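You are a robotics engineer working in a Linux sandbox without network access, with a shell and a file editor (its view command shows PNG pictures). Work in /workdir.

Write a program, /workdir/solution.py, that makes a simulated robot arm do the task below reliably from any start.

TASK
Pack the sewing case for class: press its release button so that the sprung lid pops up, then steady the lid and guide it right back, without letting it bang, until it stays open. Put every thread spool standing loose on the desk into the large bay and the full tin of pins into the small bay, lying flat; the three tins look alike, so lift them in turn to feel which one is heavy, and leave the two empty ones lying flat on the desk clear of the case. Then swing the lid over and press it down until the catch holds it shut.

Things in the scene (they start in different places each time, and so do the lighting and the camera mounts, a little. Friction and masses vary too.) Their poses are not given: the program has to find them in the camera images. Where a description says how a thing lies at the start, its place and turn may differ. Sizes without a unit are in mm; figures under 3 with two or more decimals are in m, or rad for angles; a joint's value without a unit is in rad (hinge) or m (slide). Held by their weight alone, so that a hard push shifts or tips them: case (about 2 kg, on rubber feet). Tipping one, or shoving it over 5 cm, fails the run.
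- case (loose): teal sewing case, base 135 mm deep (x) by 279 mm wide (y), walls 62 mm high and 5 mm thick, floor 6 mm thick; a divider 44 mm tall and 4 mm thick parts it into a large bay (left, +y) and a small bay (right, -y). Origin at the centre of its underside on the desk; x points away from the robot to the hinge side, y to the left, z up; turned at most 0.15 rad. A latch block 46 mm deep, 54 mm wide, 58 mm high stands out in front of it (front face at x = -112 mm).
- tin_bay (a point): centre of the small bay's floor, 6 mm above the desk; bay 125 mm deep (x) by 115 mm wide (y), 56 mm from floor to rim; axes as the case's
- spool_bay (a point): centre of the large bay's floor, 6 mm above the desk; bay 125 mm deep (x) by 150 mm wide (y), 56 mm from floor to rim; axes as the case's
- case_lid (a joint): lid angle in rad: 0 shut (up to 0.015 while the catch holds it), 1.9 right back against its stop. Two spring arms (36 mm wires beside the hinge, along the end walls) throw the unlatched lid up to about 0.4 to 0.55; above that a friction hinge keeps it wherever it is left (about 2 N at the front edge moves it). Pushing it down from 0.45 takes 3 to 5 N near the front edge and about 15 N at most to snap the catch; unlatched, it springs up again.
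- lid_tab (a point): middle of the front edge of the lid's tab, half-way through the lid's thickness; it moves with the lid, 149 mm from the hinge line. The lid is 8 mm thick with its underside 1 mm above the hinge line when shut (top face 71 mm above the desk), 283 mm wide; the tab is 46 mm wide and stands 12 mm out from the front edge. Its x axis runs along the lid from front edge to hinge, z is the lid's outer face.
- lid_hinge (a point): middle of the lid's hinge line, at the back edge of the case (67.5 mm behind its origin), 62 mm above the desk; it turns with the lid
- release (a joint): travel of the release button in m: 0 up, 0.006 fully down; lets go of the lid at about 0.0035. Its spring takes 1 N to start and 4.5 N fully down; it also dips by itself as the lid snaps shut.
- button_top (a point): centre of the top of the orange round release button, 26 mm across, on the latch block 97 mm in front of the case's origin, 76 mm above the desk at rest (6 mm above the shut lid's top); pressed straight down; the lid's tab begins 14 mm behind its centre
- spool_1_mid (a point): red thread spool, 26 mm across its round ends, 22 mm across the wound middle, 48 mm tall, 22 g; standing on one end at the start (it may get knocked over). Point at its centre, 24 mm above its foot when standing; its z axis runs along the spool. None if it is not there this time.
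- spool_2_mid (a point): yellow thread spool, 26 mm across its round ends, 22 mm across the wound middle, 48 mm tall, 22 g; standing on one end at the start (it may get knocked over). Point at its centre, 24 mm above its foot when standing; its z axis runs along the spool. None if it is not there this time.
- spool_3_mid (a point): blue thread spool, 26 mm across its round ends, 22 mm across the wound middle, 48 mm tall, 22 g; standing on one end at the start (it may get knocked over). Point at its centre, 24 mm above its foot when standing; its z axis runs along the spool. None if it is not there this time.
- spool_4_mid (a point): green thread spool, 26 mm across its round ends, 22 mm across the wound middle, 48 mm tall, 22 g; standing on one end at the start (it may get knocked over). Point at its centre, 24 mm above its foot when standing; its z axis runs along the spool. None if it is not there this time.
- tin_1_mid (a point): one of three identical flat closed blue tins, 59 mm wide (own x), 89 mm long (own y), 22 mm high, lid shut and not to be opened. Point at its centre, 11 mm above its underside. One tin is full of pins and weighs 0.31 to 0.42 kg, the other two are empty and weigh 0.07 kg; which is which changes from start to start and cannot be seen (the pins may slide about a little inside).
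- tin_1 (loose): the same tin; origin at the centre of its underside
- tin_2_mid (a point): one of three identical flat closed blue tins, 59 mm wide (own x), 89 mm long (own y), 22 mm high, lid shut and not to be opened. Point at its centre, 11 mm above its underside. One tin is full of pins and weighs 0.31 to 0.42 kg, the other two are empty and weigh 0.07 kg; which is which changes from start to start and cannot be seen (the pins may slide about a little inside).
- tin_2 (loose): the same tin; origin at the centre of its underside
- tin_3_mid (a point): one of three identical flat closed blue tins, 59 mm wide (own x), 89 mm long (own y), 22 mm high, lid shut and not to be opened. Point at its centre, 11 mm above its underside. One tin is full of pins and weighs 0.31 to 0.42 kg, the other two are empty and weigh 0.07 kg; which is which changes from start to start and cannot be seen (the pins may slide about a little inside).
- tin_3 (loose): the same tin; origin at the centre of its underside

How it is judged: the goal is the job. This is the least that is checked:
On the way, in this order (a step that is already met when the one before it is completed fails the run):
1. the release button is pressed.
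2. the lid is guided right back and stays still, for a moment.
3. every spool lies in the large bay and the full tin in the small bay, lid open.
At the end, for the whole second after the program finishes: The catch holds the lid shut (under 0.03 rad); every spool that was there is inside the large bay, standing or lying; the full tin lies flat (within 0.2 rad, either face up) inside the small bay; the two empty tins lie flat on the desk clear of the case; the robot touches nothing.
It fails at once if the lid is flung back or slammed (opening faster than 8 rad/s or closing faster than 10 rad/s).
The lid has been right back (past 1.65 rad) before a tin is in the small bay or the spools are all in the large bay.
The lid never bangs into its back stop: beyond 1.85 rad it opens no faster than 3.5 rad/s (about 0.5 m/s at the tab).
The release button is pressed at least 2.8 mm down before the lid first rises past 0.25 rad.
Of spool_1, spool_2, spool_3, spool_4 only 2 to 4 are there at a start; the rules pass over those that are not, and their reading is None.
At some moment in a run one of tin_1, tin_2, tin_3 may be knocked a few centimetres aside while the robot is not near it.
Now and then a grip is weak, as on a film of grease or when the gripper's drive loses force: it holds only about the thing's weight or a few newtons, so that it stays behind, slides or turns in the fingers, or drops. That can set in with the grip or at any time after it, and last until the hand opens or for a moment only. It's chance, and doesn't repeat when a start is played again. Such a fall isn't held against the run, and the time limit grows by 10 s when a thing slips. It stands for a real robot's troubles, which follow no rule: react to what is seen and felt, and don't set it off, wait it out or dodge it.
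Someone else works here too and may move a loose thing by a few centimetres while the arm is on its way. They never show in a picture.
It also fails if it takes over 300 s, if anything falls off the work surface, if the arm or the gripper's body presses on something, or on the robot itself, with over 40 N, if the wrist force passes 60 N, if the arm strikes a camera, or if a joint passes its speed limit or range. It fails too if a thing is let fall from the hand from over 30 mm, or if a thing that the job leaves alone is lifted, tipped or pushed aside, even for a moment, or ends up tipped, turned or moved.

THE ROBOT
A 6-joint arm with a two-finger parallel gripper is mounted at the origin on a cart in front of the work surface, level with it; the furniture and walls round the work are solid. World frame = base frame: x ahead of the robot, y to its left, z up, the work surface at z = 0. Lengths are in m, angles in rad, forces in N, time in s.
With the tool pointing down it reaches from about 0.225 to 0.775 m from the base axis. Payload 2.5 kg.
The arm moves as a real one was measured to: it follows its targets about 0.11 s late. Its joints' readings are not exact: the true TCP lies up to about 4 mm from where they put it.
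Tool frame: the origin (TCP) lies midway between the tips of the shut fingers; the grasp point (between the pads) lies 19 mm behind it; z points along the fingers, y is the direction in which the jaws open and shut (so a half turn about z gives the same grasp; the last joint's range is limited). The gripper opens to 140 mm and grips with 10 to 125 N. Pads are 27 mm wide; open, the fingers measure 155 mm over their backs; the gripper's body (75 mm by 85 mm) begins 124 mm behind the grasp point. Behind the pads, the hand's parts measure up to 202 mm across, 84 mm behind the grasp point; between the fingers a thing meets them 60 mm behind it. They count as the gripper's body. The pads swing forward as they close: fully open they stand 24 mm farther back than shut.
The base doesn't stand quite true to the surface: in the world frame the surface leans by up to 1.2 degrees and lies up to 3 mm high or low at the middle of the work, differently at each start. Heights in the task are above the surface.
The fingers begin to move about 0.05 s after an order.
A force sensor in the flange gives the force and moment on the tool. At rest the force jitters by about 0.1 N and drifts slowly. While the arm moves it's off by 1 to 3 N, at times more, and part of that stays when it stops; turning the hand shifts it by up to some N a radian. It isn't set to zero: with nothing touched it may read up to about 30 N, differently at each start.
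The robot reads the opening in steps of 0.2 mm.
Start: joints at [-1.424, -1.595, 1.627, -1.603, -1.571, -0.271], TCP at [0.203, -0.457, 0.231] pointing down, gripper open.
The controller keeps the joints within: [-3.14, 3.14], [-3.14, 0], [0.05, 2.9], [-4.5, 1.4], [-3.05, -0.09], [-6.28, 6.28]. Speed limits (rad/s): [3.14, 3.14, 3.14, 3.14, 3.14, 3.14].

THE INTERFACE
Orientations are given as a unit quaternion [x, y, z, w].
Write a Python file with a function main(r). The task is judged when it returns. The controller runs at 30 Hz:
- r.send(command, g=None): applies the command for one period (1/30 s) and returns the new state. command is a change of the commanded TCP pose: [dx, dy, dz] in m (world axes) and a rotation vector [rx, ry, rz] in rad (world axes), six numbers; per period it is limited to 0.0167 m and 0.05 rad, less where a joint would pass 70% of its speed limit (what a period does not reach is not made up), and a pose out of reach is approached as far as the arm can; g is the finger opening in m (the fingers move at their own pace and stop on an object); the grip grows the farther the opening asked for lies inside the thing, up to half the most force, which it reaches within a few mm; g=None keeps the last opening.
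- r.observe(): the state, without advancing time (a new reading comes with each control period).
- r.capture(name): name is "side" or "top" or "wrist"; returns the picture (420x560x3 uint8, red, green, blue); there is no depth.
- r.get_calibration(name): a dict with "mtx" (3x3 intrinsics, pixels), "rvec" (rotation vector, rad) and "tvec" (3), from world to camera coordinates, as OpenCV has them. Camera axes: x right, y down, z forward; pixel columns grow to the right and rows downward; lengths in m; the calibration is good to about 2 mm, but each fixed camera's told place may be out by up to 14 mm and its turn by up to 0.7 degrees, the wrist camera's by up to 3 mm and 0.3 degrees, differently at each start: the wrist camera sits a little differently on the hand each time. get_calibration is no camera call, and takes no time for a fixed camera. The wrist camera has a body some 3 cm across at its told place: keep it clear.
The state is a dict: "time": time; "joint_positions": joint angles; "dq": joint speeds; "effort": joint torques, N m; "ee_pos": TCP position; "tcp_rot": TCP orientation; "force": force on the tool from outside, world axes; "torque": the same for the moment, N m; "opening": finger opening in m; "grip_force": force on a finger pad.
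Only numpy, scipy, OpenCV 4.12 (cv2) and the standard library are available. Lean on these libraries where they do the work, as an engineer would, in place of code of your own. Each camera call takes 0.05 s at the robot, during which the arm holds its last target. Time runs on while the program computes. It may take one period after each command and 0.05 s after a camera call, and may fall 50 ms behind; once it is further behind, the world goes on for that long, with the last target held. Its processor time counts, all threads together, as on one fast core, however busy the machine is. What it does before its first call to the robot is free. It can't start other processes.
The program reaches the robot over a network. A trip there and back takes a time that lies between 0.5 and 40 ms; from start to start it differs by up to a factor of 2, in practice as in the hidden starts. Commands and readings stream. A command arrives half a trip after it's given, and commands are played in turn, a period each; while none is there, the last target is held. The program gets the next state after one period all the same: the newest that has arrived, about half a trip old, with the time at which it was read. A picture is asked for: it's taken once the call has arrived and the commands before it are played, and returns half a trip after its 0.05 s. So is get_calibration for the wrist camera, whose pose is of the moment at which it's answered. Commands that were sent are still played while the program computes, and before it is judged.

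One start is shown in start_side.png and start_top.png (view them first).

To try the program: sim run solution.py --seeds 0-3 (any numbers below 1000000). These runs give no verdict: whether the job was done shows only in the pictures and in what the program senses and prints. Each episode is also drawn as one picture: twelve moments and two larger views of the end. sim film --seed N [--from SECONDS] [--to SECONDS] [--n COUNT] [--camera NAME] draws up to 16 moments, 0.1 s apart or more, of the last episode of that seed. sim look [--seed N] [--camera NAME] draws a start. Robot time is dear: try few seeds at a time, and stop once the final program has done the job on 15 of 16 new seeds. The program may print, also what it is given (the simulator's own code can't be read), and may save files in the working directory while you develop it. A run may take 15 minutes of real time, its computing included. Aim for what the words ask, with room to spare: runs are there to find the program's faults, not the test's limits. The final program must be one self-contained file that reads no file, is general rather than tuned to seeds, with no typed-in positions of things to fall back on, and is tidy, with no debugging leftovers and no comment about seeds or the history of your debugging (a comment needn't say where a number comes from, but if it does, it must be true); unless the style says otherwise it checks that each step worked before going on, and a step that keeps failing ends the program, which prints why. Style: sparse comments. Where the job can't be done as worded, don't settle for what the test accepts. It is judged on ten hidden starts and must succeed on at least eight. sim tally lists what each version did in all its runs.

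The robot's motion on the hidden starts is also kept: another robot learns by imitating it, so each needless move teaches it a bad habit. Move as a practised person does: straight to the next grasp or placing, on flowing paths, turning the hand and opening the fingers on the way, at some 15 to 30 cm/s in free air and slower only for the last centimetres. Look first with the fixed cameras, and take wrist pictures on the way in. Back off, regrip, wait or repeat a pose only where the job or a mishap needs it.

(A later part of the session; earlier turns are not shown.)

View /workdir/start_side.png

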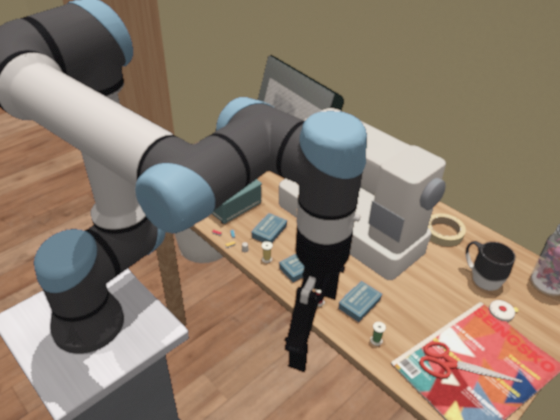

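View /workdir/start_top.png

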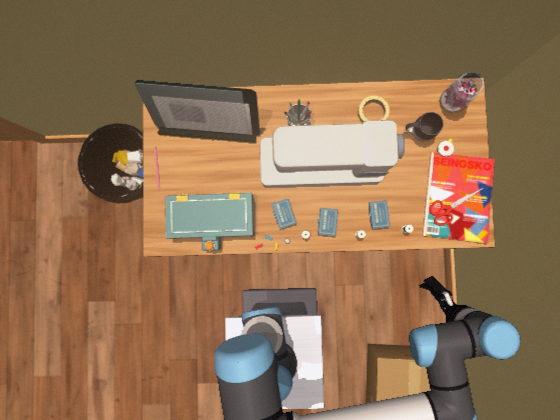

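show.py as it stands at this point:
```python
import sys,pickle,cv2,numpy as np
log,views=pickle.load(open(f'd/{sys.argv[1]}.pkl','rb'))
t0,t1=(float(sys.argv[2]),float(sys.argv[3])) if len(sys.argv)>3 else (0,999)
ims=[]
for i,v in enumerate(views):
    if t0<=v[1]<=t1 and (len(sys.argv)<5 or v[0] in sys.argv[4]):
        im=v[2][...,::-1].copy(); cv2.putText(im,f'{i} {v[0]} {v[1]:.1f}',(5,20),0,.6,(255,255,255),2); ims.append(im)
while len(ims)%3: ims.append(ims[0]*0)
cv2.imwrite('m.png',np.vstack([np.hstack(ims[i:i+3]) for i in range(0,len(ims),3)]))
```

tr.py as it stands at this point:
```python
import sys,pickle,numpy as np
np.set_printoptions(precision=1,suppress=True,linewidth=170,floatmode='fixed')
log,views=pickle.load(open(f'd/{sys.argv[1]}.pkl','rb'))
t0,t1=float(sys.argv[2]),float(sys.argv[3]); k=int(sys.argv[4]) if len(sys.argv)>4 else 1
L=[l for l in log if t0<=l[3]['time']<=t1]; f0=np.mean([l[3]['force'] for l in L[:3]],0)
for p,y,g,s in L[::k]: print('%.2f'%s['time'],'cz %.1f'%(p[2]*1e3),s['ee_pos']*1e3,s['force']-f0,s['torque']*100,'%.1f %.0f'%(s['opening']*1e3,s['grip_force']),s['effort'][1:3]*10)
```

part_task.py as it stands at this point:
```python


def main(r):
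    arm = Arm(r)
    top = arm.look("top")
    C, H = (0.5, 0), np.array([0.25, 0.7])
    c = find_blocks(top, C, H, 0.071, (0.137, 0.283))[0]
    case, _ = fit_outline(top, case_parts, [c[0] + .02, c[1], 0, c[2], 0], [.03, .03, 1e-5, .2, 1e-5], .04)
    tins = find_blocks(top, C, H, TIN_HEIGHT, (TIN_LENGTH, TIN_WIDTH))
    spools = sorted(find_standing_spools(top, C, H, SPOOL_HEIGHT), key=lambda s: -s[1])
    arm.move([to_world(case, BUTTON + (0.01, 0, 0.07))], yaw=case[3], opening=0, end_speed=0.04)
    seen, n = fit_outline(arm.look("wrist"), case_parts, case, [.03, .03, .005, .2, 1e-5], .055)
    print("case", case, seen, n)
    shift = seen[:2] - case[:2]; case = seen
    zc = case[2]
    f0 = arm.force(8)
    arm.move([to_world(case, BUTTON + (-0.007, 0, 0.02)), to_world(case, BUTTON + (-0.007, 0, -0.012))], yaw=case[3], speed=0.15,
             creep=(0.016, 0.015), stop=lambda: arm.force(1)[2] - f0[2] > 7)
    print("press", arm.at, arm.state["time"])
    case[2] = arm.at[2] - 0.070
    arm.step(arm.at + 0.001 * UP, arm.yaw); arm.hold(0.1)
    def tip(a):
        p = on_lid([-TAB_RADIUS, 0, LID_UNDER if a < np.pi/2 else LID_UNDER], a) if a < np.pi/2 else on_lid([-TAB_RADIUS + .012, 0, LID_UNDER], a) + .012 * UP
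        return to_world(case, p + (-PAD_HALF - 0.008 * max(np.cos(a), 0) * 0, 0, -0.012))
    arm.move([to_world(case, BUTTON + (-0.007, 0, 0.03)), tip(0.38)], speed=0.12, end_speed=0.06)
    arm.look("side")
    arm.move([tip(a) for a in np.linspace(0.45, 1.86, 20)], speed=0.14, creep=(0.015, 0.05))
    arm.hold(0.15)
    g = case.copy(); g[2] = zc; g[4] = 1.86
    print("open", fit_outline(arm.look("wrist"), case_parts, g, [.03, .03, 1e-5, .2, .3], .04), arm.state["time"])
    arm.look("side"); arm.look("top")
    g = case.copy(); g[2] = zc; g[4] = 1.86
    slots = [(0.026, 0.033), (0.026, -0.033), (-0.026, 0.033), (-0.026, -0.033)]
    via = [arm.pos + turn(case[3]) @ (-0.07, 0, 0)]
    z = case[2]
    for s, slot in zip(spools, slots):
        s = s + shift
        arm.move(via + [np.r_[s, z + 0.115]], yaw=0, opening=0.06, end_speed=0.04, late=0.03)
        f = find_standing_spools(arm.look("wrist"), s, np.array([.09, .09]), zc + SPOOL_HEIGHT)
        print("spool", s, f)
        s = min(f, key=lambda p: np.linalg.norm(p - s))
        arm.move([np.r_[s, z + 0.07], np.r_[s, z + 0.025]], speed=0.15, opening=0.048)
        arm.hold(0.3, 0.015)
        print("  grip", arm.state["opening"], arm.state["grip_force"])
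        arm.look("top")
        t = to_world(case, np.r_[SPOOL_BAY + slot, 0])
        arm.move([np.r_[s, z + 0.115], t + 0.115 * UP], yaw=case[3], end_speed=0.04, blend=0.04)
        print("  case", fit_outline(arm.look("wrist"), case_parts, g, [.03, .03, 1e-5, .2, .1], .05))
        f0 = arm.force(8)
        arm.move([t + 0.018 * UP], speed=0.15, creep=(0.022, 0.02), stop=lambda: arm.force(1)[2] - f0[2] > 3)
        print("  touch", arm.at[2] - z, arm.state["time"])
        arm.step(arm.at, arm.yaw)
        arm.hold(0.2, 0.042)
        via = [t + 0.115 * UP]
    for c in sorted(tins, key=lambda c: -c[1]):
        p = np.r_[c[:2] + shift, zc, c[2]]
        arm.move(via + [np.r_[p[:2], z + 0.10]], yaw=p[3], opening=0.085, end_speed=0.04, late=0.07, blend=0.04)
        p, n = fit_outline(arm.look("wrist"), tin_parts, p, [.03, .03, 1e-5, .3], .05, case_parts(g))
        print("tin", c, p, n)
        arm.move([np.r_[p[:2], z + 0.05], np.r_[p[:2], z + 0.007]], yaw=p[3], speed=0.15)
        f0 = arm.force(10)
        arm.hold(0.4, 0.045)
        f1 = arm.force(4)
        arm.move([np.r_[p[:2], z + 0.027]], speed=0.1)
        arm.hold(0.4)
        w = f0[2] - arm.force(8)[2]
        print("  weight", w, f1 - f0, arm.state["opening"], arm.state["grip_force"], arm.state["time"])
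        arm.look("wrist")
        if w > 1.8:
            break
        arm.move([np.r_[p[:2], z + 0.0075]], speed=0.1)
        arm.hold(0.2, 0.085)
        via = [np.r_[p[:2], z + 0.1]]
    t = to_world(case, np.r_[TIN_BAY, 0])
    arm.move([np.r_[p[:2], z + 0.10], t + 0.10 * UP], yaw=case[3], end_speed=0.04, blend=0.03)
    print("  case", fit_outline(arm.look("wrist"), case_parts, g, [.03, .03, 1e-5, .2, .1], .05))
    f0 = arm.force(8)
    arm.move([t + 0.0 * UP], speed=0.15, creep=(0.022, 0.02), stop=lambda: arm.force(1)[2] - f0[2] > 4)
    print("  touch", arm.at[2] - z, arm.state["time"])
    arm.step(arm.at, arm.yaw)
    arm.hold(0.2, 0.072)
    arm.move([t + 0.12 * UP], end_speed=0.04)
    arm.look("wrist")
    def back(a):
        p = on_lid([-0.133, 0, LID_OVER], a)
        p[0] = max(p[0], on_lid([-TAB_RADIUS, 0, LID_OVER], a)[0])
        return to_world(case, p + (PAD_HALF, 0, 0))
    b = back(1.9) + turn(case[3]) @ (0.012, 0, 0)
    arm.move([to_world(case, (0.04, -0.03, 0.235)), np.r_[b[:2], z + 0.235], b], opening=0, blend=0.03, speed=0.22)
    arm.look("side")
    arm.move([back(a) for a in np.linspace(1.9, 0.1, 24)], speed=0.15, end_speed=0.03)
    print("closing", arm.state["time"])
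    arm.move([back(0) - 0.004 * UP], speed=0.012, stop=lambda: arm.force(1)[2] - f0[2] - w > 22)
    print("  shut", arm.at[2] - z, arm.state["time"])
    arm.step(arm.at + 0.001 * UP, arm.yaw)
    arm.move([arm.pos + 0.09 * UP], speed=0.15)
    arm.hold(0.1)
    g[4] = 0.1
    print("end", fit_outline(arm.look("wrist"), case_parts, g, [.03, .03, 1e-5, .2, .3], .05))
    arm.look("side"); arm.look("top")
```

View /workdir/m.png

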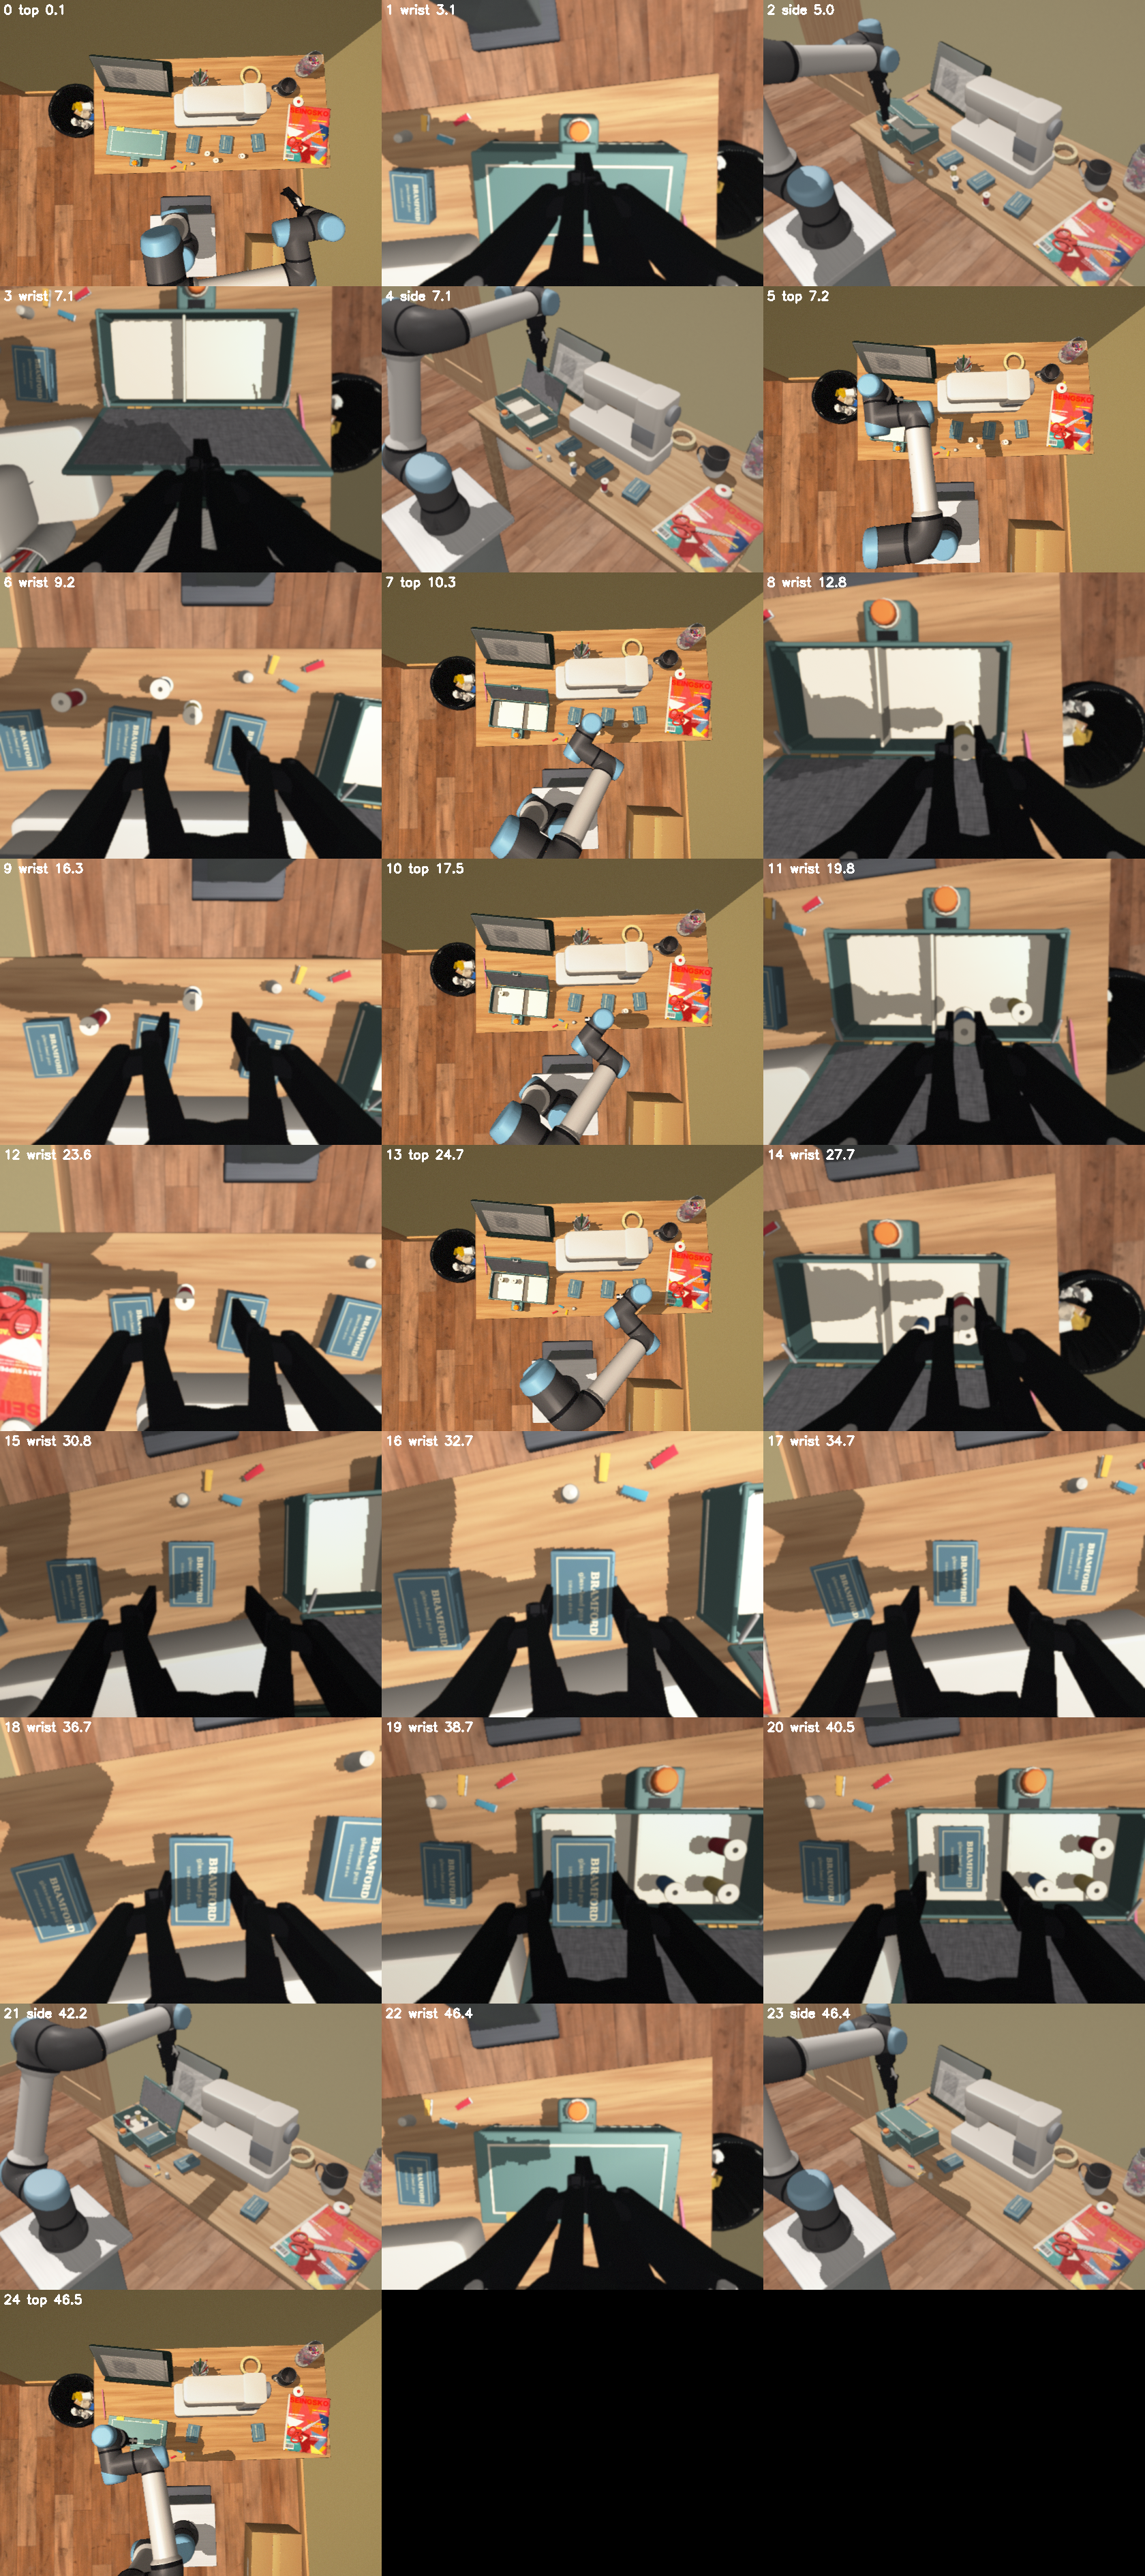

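```bash
cd /workdir; python3 - <<'E'
s=open('part_task.py').read()
s=s.replace('''    def tip(a):
        p = on_lid([-TAB_RADIUS, 0, LID_UNDER if a < np.pi/2 else LID_UNDER], a) if a < np.pi/2 else on_lid([-TAB_RADIUS + .012, 0, LID_UNDER], a) + .012 * UP
        return to_world(case, p + (-PAD_HALF - 0.008 * max(np.cos(a), 0) * 0, 0, -0.012))''','''    def tip(a):
        drop = np.interp(a, (0.4, 1.3), (0.028, 0.012))
        p = on_lid([-0.137 + drop * (a > np.pi / 2), -0.05, LID_UNDER], a)
        return to_world(case, p + (-PAD_HALF, 0, -drop * (a <= np.pi / 2)))''')
s=s.replace('arm.look("side")\n    arm.move([tip','arm.look("wrist")\n    arm.move([tip')
a=s.index("        arm.move([np.r_[s, z + 0.115], t + 0.115"); b=s.index("    for c in sorted(tins")
s=s[:a]+'''        ydrop = drops.pop(0)
        arm.move([np.r_[s, z + 0.11], t + 0.11 * UP], yaw=case[3], blend=0.04, stop=lambda: arm.pos[1] > ydrop and arm.step(arm.pos + (0, .008, 0), arm.yaw, 0.04) is None)
        arm.hold(0.3)
        arm.move([np.r_[0.53, arm.pos[1], 0.19]], opening=0.1); arm.hold(0.2); arm.look("wrist")
        via = []
    for c in sorted(tins, key=lambda c: c[1])[:1]:
        p = np.r_[c[:2] + shift, zc, c[2]]
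        arm.move(via + [np.r_[p[:2], z + 0.10]], yaw=p[3], opening=0.085, end_speed=0.04, late=0.07, blend=0.04)
        p, n = fit_outline(arm.look("wrist"), tin_parts, p, [.03, .03, .01, .3], .05, case_parts(g)); print(p, n)
        arm.move([np.r_[p[:2], z + 0.05], np.r_[p[:2], z + 0.009]], yaw=p[3], speed=0.15)
        arm.hold(0.3, 0.045)
        t = to_world(case, np.r_[TIN_BAY, 0])
        arm.move([np.r_[p[:2], z + 0.10], t + 0.10 * UP], yaw=case[3], blend=0.04, stop=lambda: arm.pos[1] > t[1] - 0.085 and arm.step(arm.pos + (0, .008, 0), arm.yaw, 0.085) is None)
        arm.hold(0.3)
        arm.move([np.r_[0.53, arm.pos[1], 0.19]], opening=0.1); arm.hold(0.2); arm.look("wrist")
    arm.move([(0.3, 0.28, 0.2)]); arm.hold(.2); arm.look("top"); arm.look("side")
'''
s=s.replace("    z = case[2]\n","    z = case[2]\n    drops = [case[1] + .05, case[1] - .09, -0.0, -0.28]\n")
open('probe_task.py','w').write(s)
E
cat part_vision.py part_arm.py probe_task.py part_rec.py > p2.py; sim run p2.py --seeds 4
```

```text
seed 4: ran (42.95 s, 0.12 s of it while the program computed)
  peaks (forces smoothed over 0.04 s; joint_speed as a share of its limit): {'wrist_N': 53.79, 'joint_speed': 0.65}
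  printed:
    key 464177
    case [ 0.4802  0.2625 -0.     -0.1364 -0.    ] [ 0.4877  0.2622  0.0017 -0.1238  0.    ] 0.5428558134834218
    press [0.3848 0.275  0.0749] 4.3333
    open (array([ 0.4863,  0.2603,  0.0017, -0.1256,  1.839 ]), np.float64(1.414725750959621)) 7.2583
    spool [ 0.4319 -0.136 ] [array([ 0.4311, -0.1425]), array([ 0.3976, -0.2129])]
      grip 0.02016 60.75775228498969
    spool [ 0.3982 -0.2108] [array([ 0.3975, -0.219 ])]
      grip 0.01998 60.73433973127976
    spool [ 0.4066 -0.2952] [array([ 0.4074, -0.3035])]
      grip 0.02016 60.757744278525934
    spool [ 0.3929 -0.3814] [array([ 0.3941, -0.3909])]
      grip 0.02034 60.76708442356903
    [ 0.4243 -0.5546 -0.041   1.0887] 0.08488518056494701
seed 4 drawn, picture: /workdir/pics/film_4_4.png
1 run
```

```bash
cd /workdir; python3 show.py 464177;  python3 tr.py 464177 4.8 7.3 3
```

View /workdir/m.png

```text
4.80 cz 97.6 [387.1 269.9  91.3] [-0.4 -1.0 -0.3] [14.1 59.0 13.0] -0.0 0 [-192.4 -198.3]
4.90 cz 98.3 [391.0 261.6  96.7] [ 0.7 -0.2 -1.0] [10.3 55.0 12.8] -0.0 0 [-184.7 -199.1]
5.00 cz 96.5 [395.7 251.4  97.9] [ 0.0  0.2 -1.0] [ 8.6 53.9 14.0] -0.0 0 [-189.7 -209.7]
5.10 cz 93.6 [400.4 241.0  96.5] [ 0.0  0.0 -1.5] [ 7.9 55.2 12.1] -0.0 0 [-193.6 -216.2]
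5.20 cz 90.7 [405.0 230.8  93.8] [ 0.1 -1.3 -1.2] [ 3.6 54.0 11.3] -0.0 0 [-199.2 -222.6]
5.37 cz 99.7 [409.2 222.0  91.8] [-1.0 -0.5 -2.7] [ 3.3 60.4 12.2] -0.0 0 [-220.7 -288.9]
5.47 cz 112.2 [412.7 221.2  99.4] [-0.8 -0.9 -2.0] [ 6.7 59.5 13.1] -0.0 0 [-203.2 -258.2]
5.57 cz 124.2 [418.1 220.5 110.9] [-1.4 -0.1 -2.9] [ 12.3 105.2  11.9] 0.0 1 [-202.5 -249.9]
5.67 cz 135.5 [424.9 219.7 122.8] [-1.3 -1.1 -2.2] [ 12.9 103.6  12.7] 0.0 1 [-203.9 -245.6]
5.77 cz 146.2 [432.7 218.7 134.1] [-1.8 -1.0 -2.8] [ 12.8 103.3  14.0] 0.0 1 [-208.0 -245.7]
5.87 cz 156.1 [441.3 217.7 144.9] [-1.6 -1.1 -2.9] [ 13.2 100.0  12.6] 0.0 1 [-214.9 -246.4]
5.97 cz 165.1 [450.8 216.5 154.9] [-1.1 -1.1 -3.2] [13.3 98.3 11.9] 0.0 1 [-222.8 -246.5]
6.07 cz 173.2 [461.1 215.2 164.0] [-1.1 -1.2 -3.0] [ 9.6 99.6 13.8] 0.0 1 [-231.5 -246.7]
6.17 cz 180.2 [472.1 213.8 172.1] [-1.6 -0.7 -3.2] [ 10.6 100.6  12.8] 0.0 1 [-241.4 -246.8]
6.27 cz 186.0 [483.9 212.4 179.3] [-1.9 -1.4 -3.0] [  9.6 101.2  12.7] 0.0 1 [-251.7 -246.1]
6.37 cz 189.6 [496.3 210.8 185.1] [-2.6 -0.6 -2.0] [ 11.4 102.3  12.6] 0.0 1 [-259.2 -241.6]
6.47 cz 191.4 [509.4 209.2 189.0] [-2.3 -1.4 -3.4] [  9.1 103.5  11.7] 0.0 1 [-275.4 -242.2]
6.57 cz 191.8 [522.9 207.5 191.0] [-1.4  0.0 -2.1] [ 11.2 102.9  13.4] 0.0 1 [-292.9 -244.8]
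6.67 cz 190.8 [536.5 205.8 191.5] [-1.4 -0.8 -2.5] [  7.8 111.3  12.2] 0.0 1 [-309.1 -243.2]
6.77 cz 189.6 [549.3 204.2 190.7] [-1.1 -0.7 -2.2] [ 7.9 95.4 12.7] 0.0 1 [-360.4 -215.2]
6.87 cz 188.5 [557.4 203.1 189.5] [-1.0 -1.2 -2.2] [ 8.0 93.4 11.0] 0.0 1 [-348.6 -230.4]
6.97 cz 187.3 [562.7 202.5 188.4] [-1.1 -1.5 -2.2] [  4.2 102.0  12.0] 0.0 1 [-336.7 -241.5]
7.07 cz 186.5 [567.5 201.9 187.3] [-1.6 -1.4 -1.4] [ 1.7 97.2 12.9] 0.0 1 [-353.2 -237.0]
7.17 cz 186.5 [570.5 201.5 186.5] [-0.8 -1.0 -1.6] [ 5.4 87.2 11.9] 0.0 0 [-365.9 -232.4]
```

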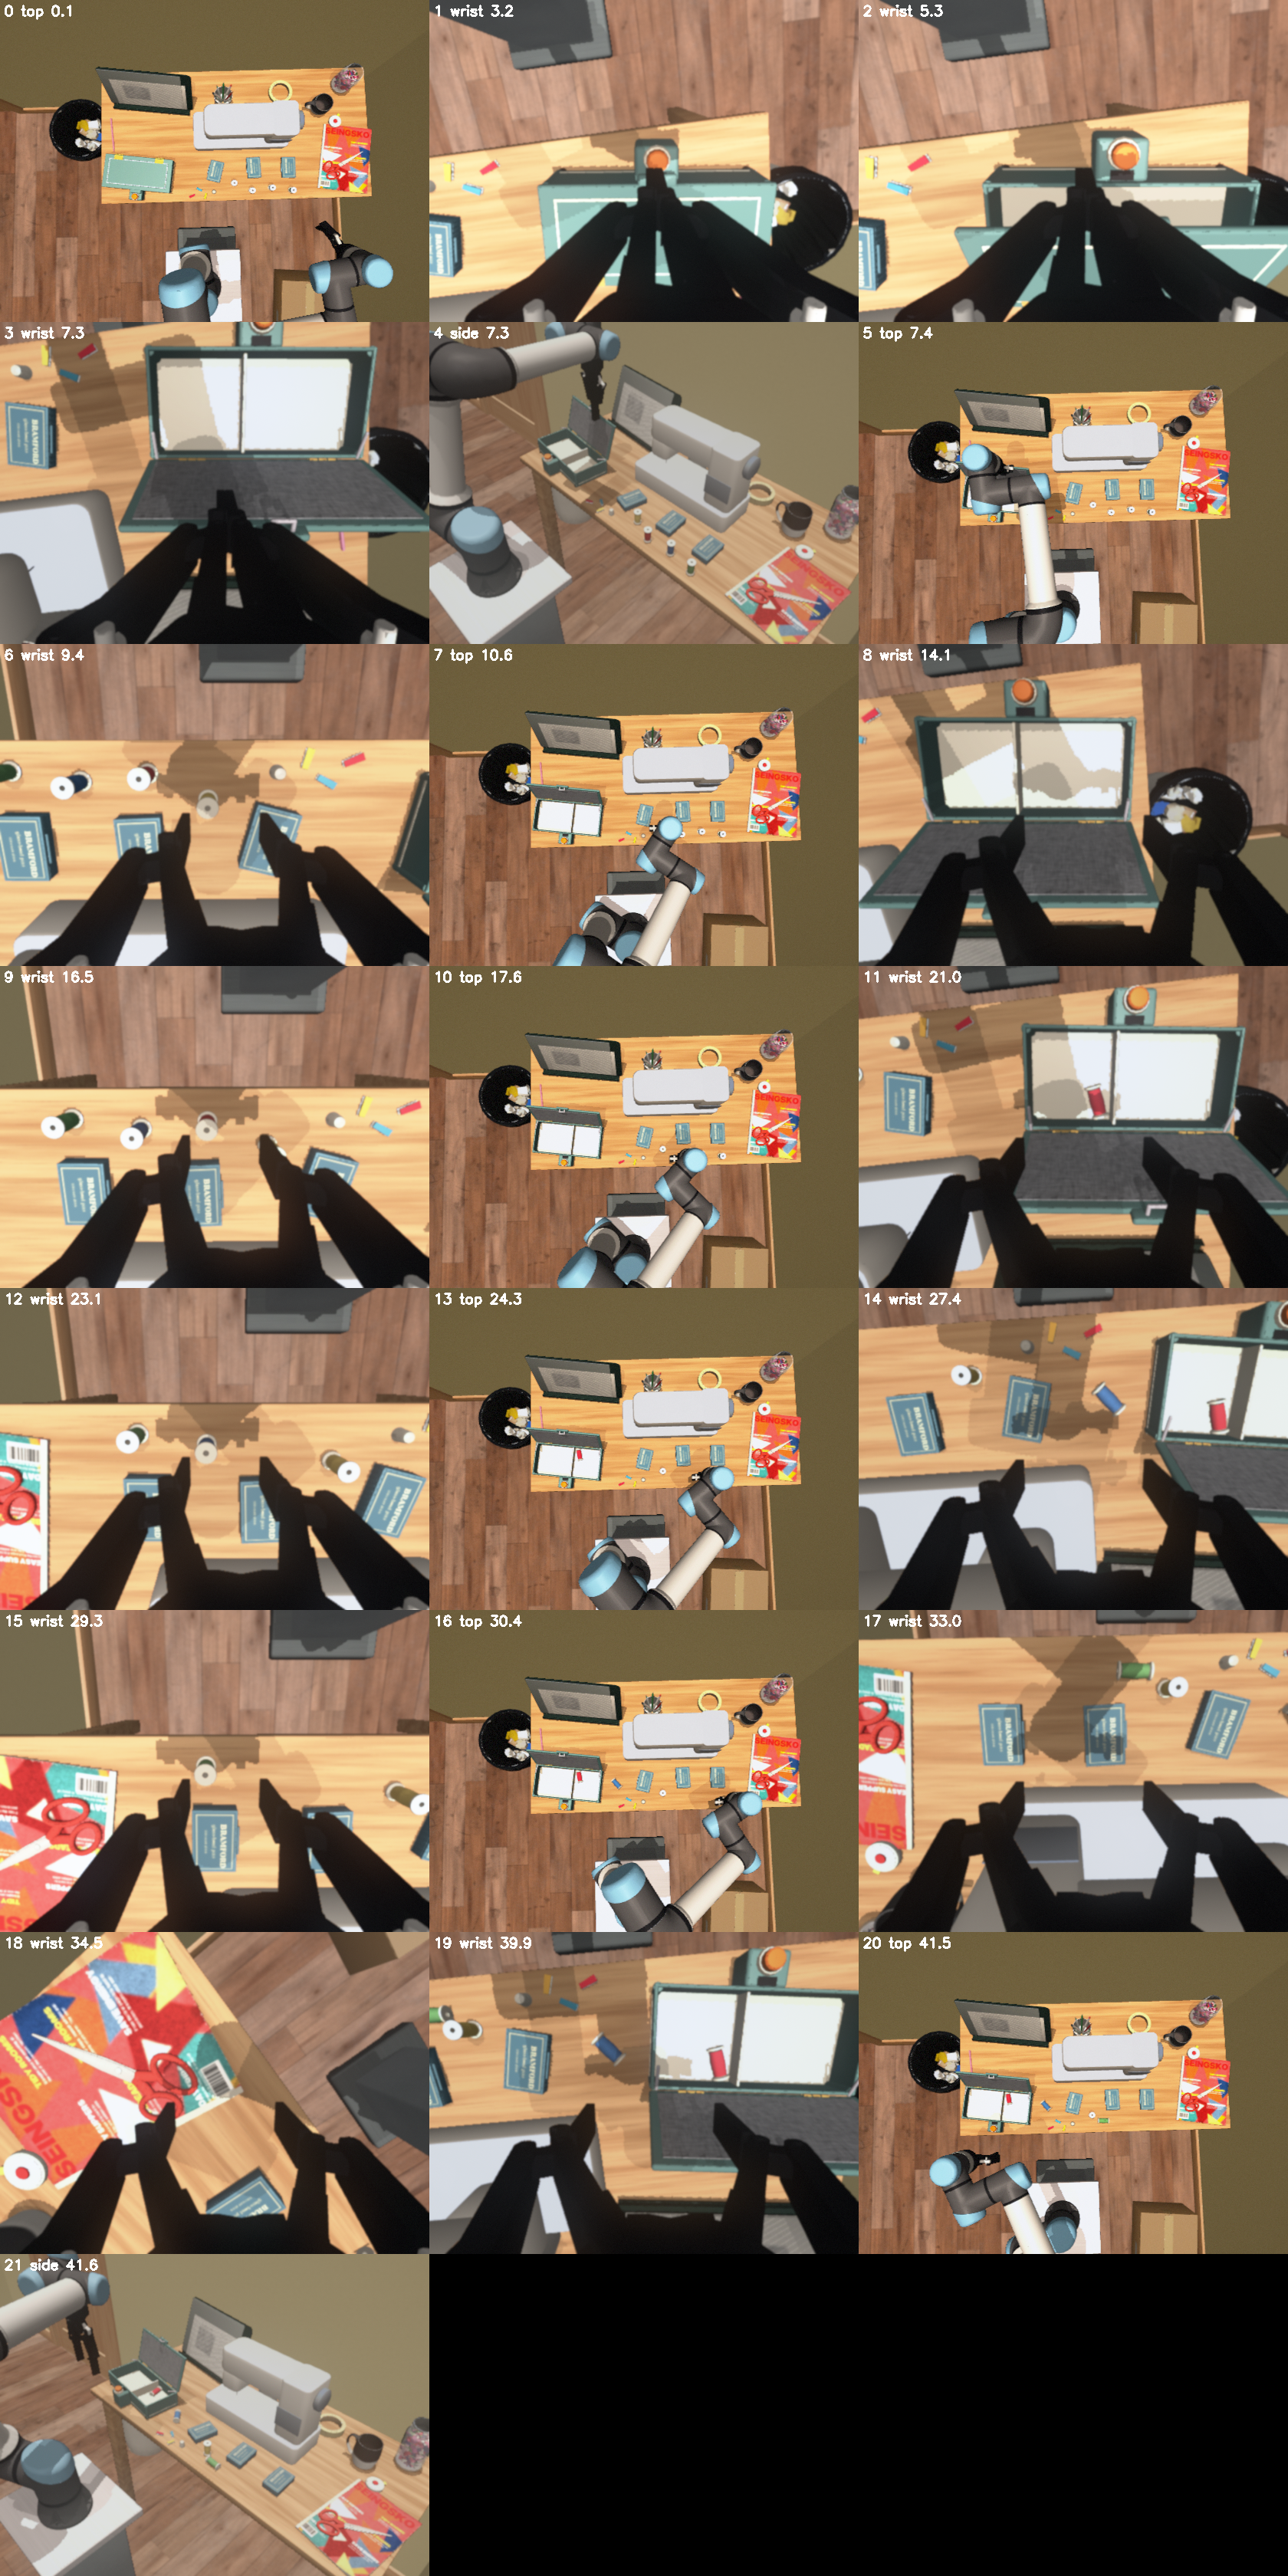

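```bash
cd /workdir; python3 tr.py 464177 10.1 11.8; python3 tr.py 464177 17.2 18.2 2; python3 - <<'E'
import pickle,cv2,numpy as np
log,views=pickle.load(open('d/464177.pkl','rb'))
l2,v2=pickle.load(open('d/203592.pkl','rb'))
def c(v,x,y,w=140,h=105,k=4): return cv2.resize(v[2][y:y+h,x:x+w,::-1],None,fx=k,fy=k,interpolation=cv2.INTER_CUBIC)
a=[c(v2[8],230,200),c(views[6],200,150),c(views[11],240,120),c(views[14],270,90),c(views[17],320,30),c(views[20],170,190),c(views[12],380,170),c(views[19],170,100),c(v2[20],330,130)]
cv2.imwrite('m.png',np.vstack([np.hstack(a[i:i+3]) for i in (0,3,6)]))
for log in (log,l2):
  print([ (round(s['time'],1),round(s['effort'][3],3)) for p,y,g,s in log if np.abs(s['dq']).max()<0.008][::3])
E
```

View /workdir/m.png

```text
10.10 cz 33.7 [ 431.2 -142.2   46.7] [-0.3  0.3 -0.4] [ 6.1 55.2 14.4] 48.1 0 [-215.2 -225.0]
10.13 cz 31.7 [ 431.1 -142.3   42.3] [-0.1 -0.1  0.2] [ 5.2 55.8 14.5] 48.1 0 [-228.8 -232.9]
10.17 cz 30.6 [ 431.0 -142.3   38.5] [ 0.4 -0.3  0.1] [ 4.1 53.9 14.9] 48.1 0 [-239.0 -237.6]
10.20 cz 29.9 [ 430.9 -142.3   35.5] [0.4 1.2 0.0] [ 6.1 56.0 16.4] 48.1 0 [-246.4 -240.7]
10.23 cz 29.9 [ 430.9 -142.3   33.2] [-0.2  0.5 -0.5] [ 2.9 56.7 14.6] 48.1 0 [-243.4 -235.9]
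10.27 cz 29.9 [ 430.9 -142.3   31.7] [-0.5 -0.4 -0.2] [ 3.4 56.9 16.1] 47.2 0 [-239.4 -231.3]
10.30 cz 29.9 [ 430.9 -142.3   30.9] [-0.5 -0.3  0.2] [ 5.5 57.8 14.1] 40.1 0 [-229.9 -222.0]
10.33 cz 29.9 [ 430.9 -142.3   30.4] [-0.9 -0.5  0.5] [ 4.8 57.3 14.4] 31.9 0 [-221.4 -215.2]
10.37 cz 29.9 [ 431.0 -142.4   30.1] [-0.4  0.2  1.5] [13.9 57.3 15.0] 23.6 7 [-214.0 -207.9]
10.40 cz 29.9 [ 431.3 -142.6   30.3] [-1.3  0.8  7.8] [37.1 78.6 16.1] 20.3 61 [-167.2 -170.8]
10.43 cz 29.9 [ 431.4 -142.6   30.3] [-1.6  0.1  7.4] [38.3 79.0 16.5] 20.2 61 [-180.0 -180.7]
10.47 cz 29.9 [ 431.4 -142.6   30.3] [-1.6  0.1  7.6] [37.8 81.5 14.6] 20.2 61 [-180.2 -181.8]
10.50 cz 29.9 [ 431.4 -142.6   30.3] [-1.6 -0.0  7.4] [39.6 83.3 15.3] 20.2 61 [-180.3 -181.9]
10.59 cz 30.6 [ 431.3 -142.6   30.2] [-0.7 -0.7  4.2] [-0.1 53.6 13.9] 20.2 60 [-196.4 -192.8]
10.62 cz 31.7 [ 431.3 -142.6   30.2] [-0.3 -0.7  0.9] [ 4.8 56.1 14.7] 20.7 46 [-210.4 -202.9]
10.66 cz 33.9 [ 431.1 -142.5   30.4] [-0.3 -0.3 -0.1] [ 6.1 59.1 13.9] 22.7 14 [-230.4 -223.6]
10.69 cz 37.0 [ 431.0 -142.4   31.0] [-0.6 -0.4 -0.4] [ 4.4 58.7 14.4] 23.8 4 [-242.4 -233.1]
10.72 cz 41.0 [ 430.9 -142.3   32.2] [-1.0 -0.4 -1.4] [ 3.1 60.0 15.1] 24.1 1 [-248.5 -239.2]
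10.76 cz 45.8 [ 430.9 -142.3   34.2] [-0.5 -0.6 -1.1] [ 4.7 58.9 14.8] 24.3 1 [-250.2 -242.9]
10.79 cz 51.6 [ 430.8 -142.3   37.1] [ 0.2 -0.5 -1.5] [ 4.5 57.8 15.2] 24.3 1 [-249.7 -246.0]
10.82 cz 58.2 [ 430.8 -142.3   40.8] [-0.1 -0.5 -1.5] [ 5.7 57.3 13.9] 24.3 0 [-247.3 -249.0]
10.86 cz 65.7 [ 430.8 -142.3   45.4] [ 0.1  0.3 -1.0] [ 7.1 56.5 15.8] 24.3 0 [-244.1 -252.3]
10.89 cz 73.0 [ 430.9 -142.3   50.8] [-0.8  0.5 -0.4] [ 9.4 58.3 13.3] 24.3 0 [-238.1 -253.9]
10.93 cz 79.5 [ 430.9 -142.4   57.1] [ 0.0  0.1 -1.4] [ 5.9 57.8 14.5] 24.1 0 [-218.8 -241.4]
10.96 cz 85.3 [ 431.1 -142.4   63.8] [ 0.8 -0.5  0.4] [ 4.4 55.5 14.4] 21.8 0 [-193.5 -218.6]
10.99 cz 90.6 [ 431.2 -142.4   70.6] [-0.1  0.6 -0.1] [-0.4 60.3 15.4] 16.4 0 [-178.4 -202.7]
11.03 cz 95.3 [ 431.4 -142.1   77.0] [-0.0 -0.3  1.5] [-2.0 57.8 14.0] 15.1 0 [-173.8 -197.2]
11.06 cz 99.6 [ 431.6 -141.5   83.0] [-0.5  0.2  1.0] [-2.6 59.0 14.5] 14.9 0 [-172.0 -195.0]
11.09 cz 103.3 [ 431.8 -140.4   88.4] [-0.1 -0.6  1.3] [-3.7 57.4 13.8] 14.9 0 [-172.9 -195.7]
11.12 cz 106.5 [ 432.1 -138.9   93.3] [-0.9 -0.7  1.6] [-2.8 60.6 15.7] 14.9 0 [-171.7 -195.3]
11.16 cz 109.3 [ 432.5 -136.9   97.7] [-0.0 -0.6  1.1] [-0.7 57.7 15.2] 14.9 0 [-171.3 -195.3]
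11.19 cz 111.5 [ 432.9 -134.3  101.6] [-0.3 -1.6  0.6] [-4.4 58.7 15.6] 14.9 0 [-172.5 -197.1]
11.22 cz 113.1 [ 433.5 -131.2  105.0] [-0.6 -0.7  1.6] [-4.7 58.7 14.6] 14.9 0 [-170.2 -196.4]
11.26 cz 114.1 [ 434.2 -127.6  107.8] [-0.3 -0.4  1.1] [-1.9 59.1 15.0] 14.9 0 [-167.4 -196.1]
11.29 cz 114.8 [ 435.0 -123.5  110.2] [-0.2 -1.0  0.6] [-4.1 57.7 14.5] 14.9 0 [-166.0 -197.2]
11.32 cz 114.9 [ 435.8 -119.0  112.0] [-0.3 -1.2  0.0] [-4.8 59.4 13.3] 14.9 0 [-166.3 -198.5]
11.36 cz 114.9 [ 436.8 -113.9  113.2] [-1.4 -0.9  0.9] [-4.3 61.0 14.2] 14.9 0 [-167.3 -200.8]
11.39 cz 114.9 [ 437.9 -108.2  114.0] [-0.9 -1.0  0.2] [-7.1 59.3 12.6] 14.9 0 [-170.3 -207.4]
11.43 cz 114.9 [ 439.1 -101.7  114.5] [-0.2 -1.2  0.9] [-9.6 55.9 14.7] 14.9 0 [-173.8 -215.9]
11.46 cz 114.9 [440.5 -94.5 114.7] [ 0.2 -1.3  0.8] [-10.9  58.1  13.6] 14.9 0 [-174.9 -223.1]
11.49 cz 114.9 [442.0 -86.5 114.8] [ 0.7 -0.9 -0.1] [-4.0 57.4 15.6] 14.9 0 [-173.1 -227.9]
11.53 cz 114.9 [443.6 -78.0 114.9] [-0.2 -0.9 -1.4] [-2.8 60.5 14.5] 14.9 0 [-170.9 -230.9]
11.56 cz 114.9 [445.3 -69.3 114.9] [-0.7 -0.4  0.2] [ 1.3 57.6 15.0] 14.9 0 [-169.5 -232.4]
11.59 cz 114.9 [447.0 -60.3 114.9] [-0.0 -0.4  0.3] [ 1.8 55.1 14.3] 14.9 0 [-169.0 -233.6]
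11.62 cz 114.9 [448.8 -51.2 114.9] [-0.1 -1.0 -0.5] [ 5.5 56.9 14.1] 14.9 0 [-169.1 -234.0]
11.66 cz 114.9 [450.5 -42.1 114.9] [ 0.5  0.6 -0.0] [ 5.4 58.1 15.6] 14.9 0 [-173.0 -234.5]
11.69 cz 114.9 [452.2 -33.0 114.9] [ 0.2 -0.2  0.4] [ 3.7 54.6 12.8] 14.9 0 [-169.4 -234.3]
11.72 cz 114.9 [454.0 -23.9 114.9] [0.5 0.1 0.2] [ 3.4 54.3 13.9] 14.9 0 [-170.9 -234.3]
11.76 cz 114.9 [455.7 -14.8 115.0] [ 0.1  0.9 -0.5] [ 4.0 58.3 15.2] 14.9 0 [-172.7 -234.6]
11.79 cz 114.9 [457.4  -5.7 115.0] [ 0.8 -0.9  0.8] [ 2.1 53.7 14.1] 14.9 0 [-174.5 -234.8]
17.23 cz 29.9 [ 397.4 -218.8   35.5] [ 0.5 -0.4 -0.4] [ 5.0 55.3 15.9] 48.1 0 [-247.4 -240.2]
17.29 cz 29.9 [ 397.3 -218.8   31.7] [-0.5  0.4  0.6] [ 4.8 58.1 17.1] 47.2 0 [-240.1 -230.8]
17.36 cz 29.9 [ 397.4 -218.9   30.4] [-0.0  0.9  0.5] [ 6.6 57.9 14.4] 31.9 0 [-222.1 -215.0]
17.43 cz 29.9 [ 397.7 -219.2   30.3] [-1.1  1.4  9.1] [44.4 89.4 13.6] 20.2 61 [-159.3 -164.4]
17.49 cz 29.9 [ 397.8 -219.3   30.3] [-0.6  1.4  8.4] [40.6 88.0 14.4] 20.0 61 [-175.7 -178.1]
17.62 cz 30.6 [ 397.8 -219.3   30.4] [-0.7  1.2  8.2] [39.8 88.1 15.1] 19.8 61 [-178.2 -179.7]
17.69 cz 33.9 [ 397.6 -219.2   30.5] [ 0.9  0.5 -0.1] [ 5.9 54.3 14.0] 19.8 61 [-228.2 -218.5]
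17.76 cz 40.9 [ 397.4 -218.9   32.2] [ 1.1  0.2 -0.7] [ 6.5 55.8 16.1] 19.8 61 [-250.2 -240.4]
17.82 cz 51.4 [ 397.3 -218.8   37.0] [-0.1 -0.3 -0.2] [ 5.3 57.0 15.9] 19.8 61 [-251.0 -246.3]
17.89 cz 65.4 [ 397.3 -218.8   45.3] [ 0.1  1.2 -1.2] [ 4.8 57.4 14.0] 19.8 61 [-245.3 -252.5]
17.96 cz 79.1 [ 397.4 -218.9   56.9] [ 0.3  0.4 -0.7] [ 4.9 57.1 14.2] 19.8 61 [-219.7 -240.9]
18.02 cz 90.3 [ 397.7 -219.0   70.3] [-0.1 -0.4  1.4] [ 1.0 58.0 14.3] 19.8 61 [-182.8 -203.2]
18.09 cz 99.5 [ 398.0 -218.2   82.6] [ 1.0 -1.0  1.0] [-1.8 56.6 13.8] 19.8 61 [-179.7 -195.1]
18.16 cz 106.5 [ 398.6 -215.6   93.1] [ 0.5 -0.2  0.4] [-4.0 58.6 15.9] 19.8 61 [-177.2 -192.2]
[(0.2, np.float64(-2.63)), (10.5, np.float64(-2.364)), (13.2, np.float64(-2.634)), (17.5, np.float64(-2.331)), (20.1, np.float64(-2.629)), (24.2, np.float64(-2.514)), (26.4, np.float64(-2.645)), (30.3, np.float64(-2.475)), (30.4, np.float64(-2.499)), (33.0, np.float64(-2.666)), (35.6, np.float64(9.243))]
[(0.1, np.float64(-2.657)), (10.2, np.float64(-2.308)), (13.8, np.float64(-2.609)), (17.4, np.float64(-2.256)), (20.8, np.float64(-2.652)), (24.6, np.float64(-2.394)), (24.7, np.float64(-2.444)), (31.8, np.float64(-2.072)), (31.9, np.float64(-2.177)), (32.0, np.float64(-2.163)), (32.6, np.float64(-2.73)), (32.7, np.float64(-2.695)), (35.7, np.float64(-2.329)), (35.8, np.float64(-2.345)), (35.9, np.float64(-2.314)), (36.5, np.float64(-2.994)), (36.6, np.float64(-3.02)), (39.6, np.float64(-1.484))]
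```

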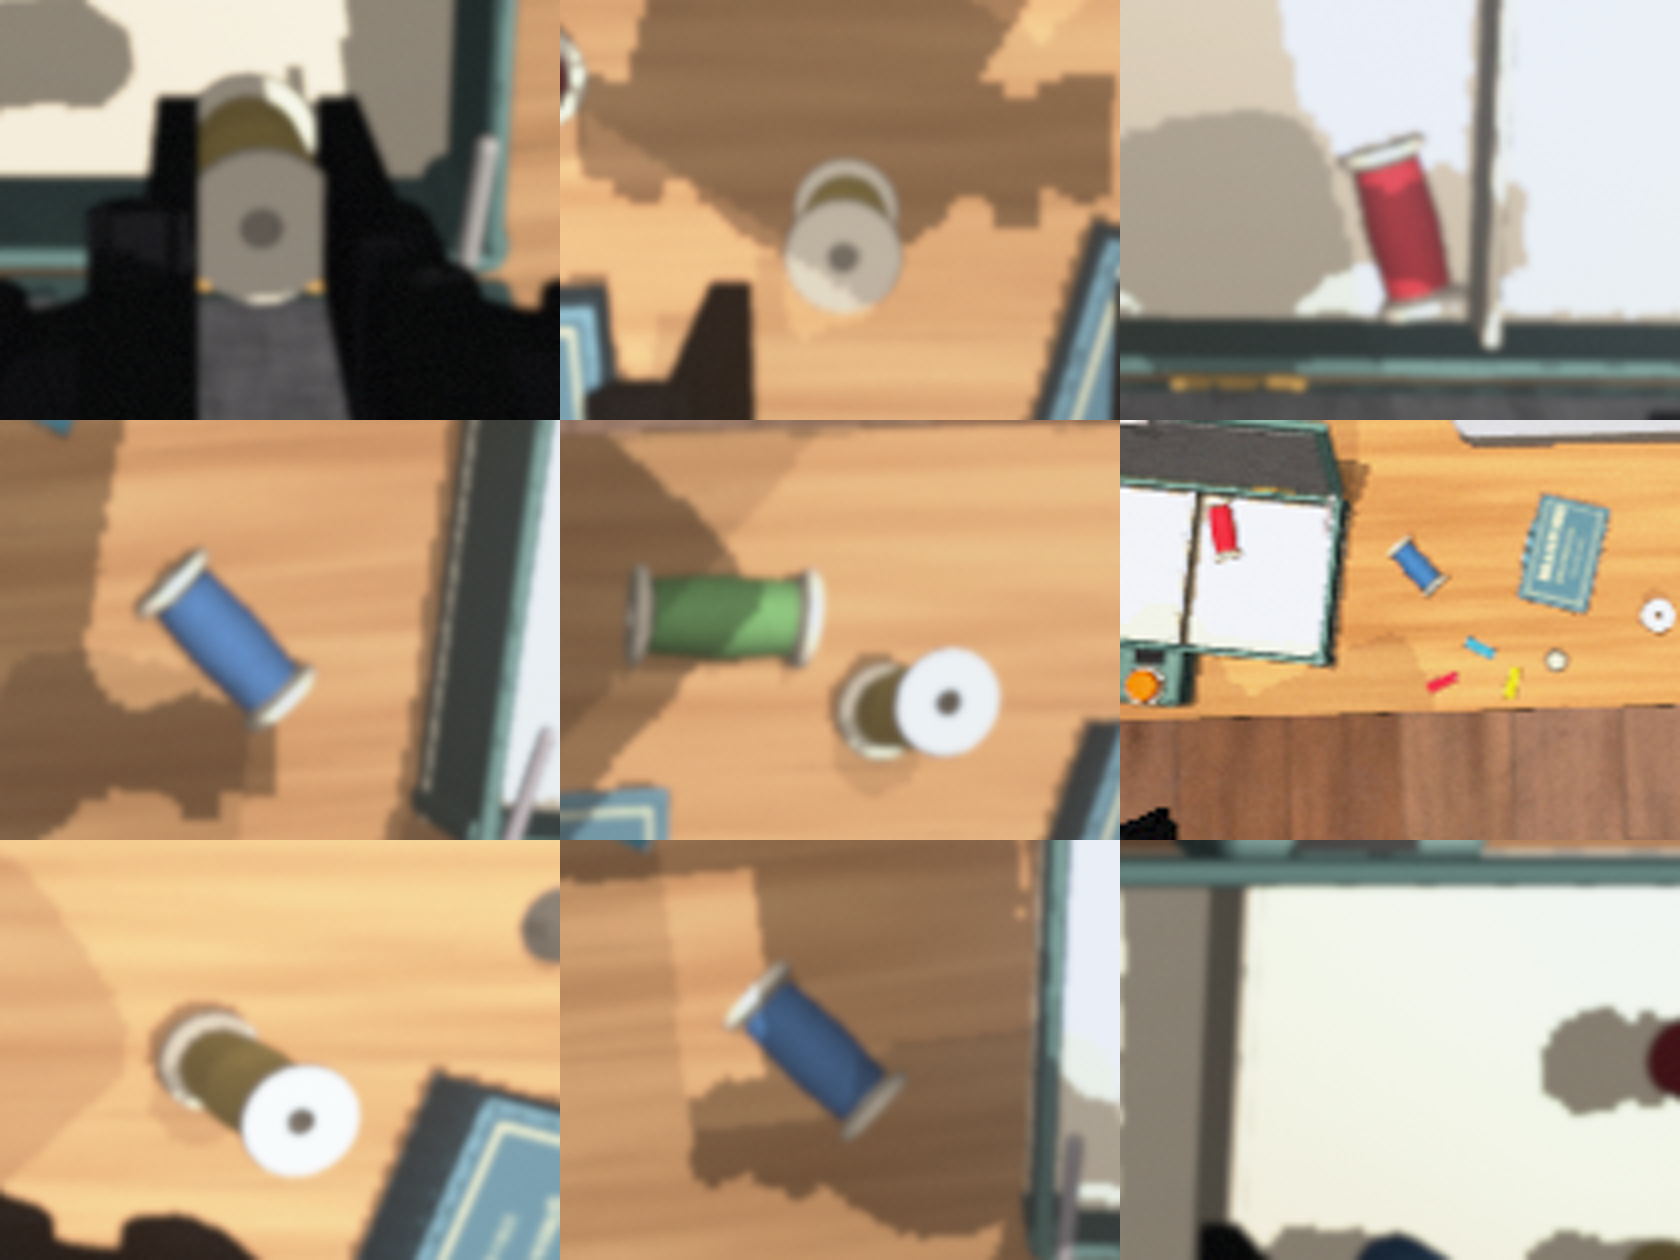

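```bash
cd /workdir; python3 - <<'E'
import pickle,numpy as np
for k in ('203592','464177'):
    log,_=pickle.load(open(f'd/{k}.pkl','rb'))
    dq=np.array([l[3]['dq'] for l in log]); t=np.array([l[3]['time'] for l in log])
    print([(j,round(t[np.abs(dq[:,j]).argmax()],1),round(np.abs(dq[:,j]).max(),2)) for j in range(6)])
    p=np.array([l[3]['ee_pos'] for l in log]); q=np.array([l[3]['joint_positions'] for l in log])
    r=np.hypot(p[:,0],p[:,1]); q1=np.arctan2(p[:,1],p[:,0])-np.arcsin(.1333/r); print(np.abs(q1-q[:,0]).max())
    rho=np.sqrt(r*r-.1333**2)-.0997
    h=-.425*np.sin(q[:,1])-.3922*np.sin(q[:,1]+q[:,2]); rr=.425*np.cos(q[:,1])+.3922*np.cos(q[:,1]+q[:,2])
    print(np.abs(rr-rho).max(),(h-p[:,2]).min(),(h-p[:,2]).max())
E
for s in $(seq 8 23); do sim look --seed $s --camera top; done | tail -1
```

```text
[(0, np.float64(2.0), np.float64(0.84)), (1, np.float64(41.6), np.float64(0.55)), (2, np.float64(41.6), np.float64(0.73)), (3, np.float64(40.3), np.float64(0.66)), (4, np.float64(14.2), np.float64(0.04)), (5, np.float64(2.0), np.float64(1.97))]
0.0022552610218711244
0.001474687612386616 0.18046404310421243 0.18108206405767188
[(0, np.float64(2.1), np.float64(0.93)), (1, np.float64(2.9), np.float64(0.52)), (2, np.float64(32.4), np.float64(0.82)), (3, np.float64(11.0), np.float64(0.58)), (4, np.float64(35.4), np.float64(0.47)), (5, np.float64(2.0), np.float64(2.05))]
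0.004173744536279944
0.0077301531247497834 0.17864795442544504 0.18093032127807723
picture: /workdir/pics/look_26.png
```

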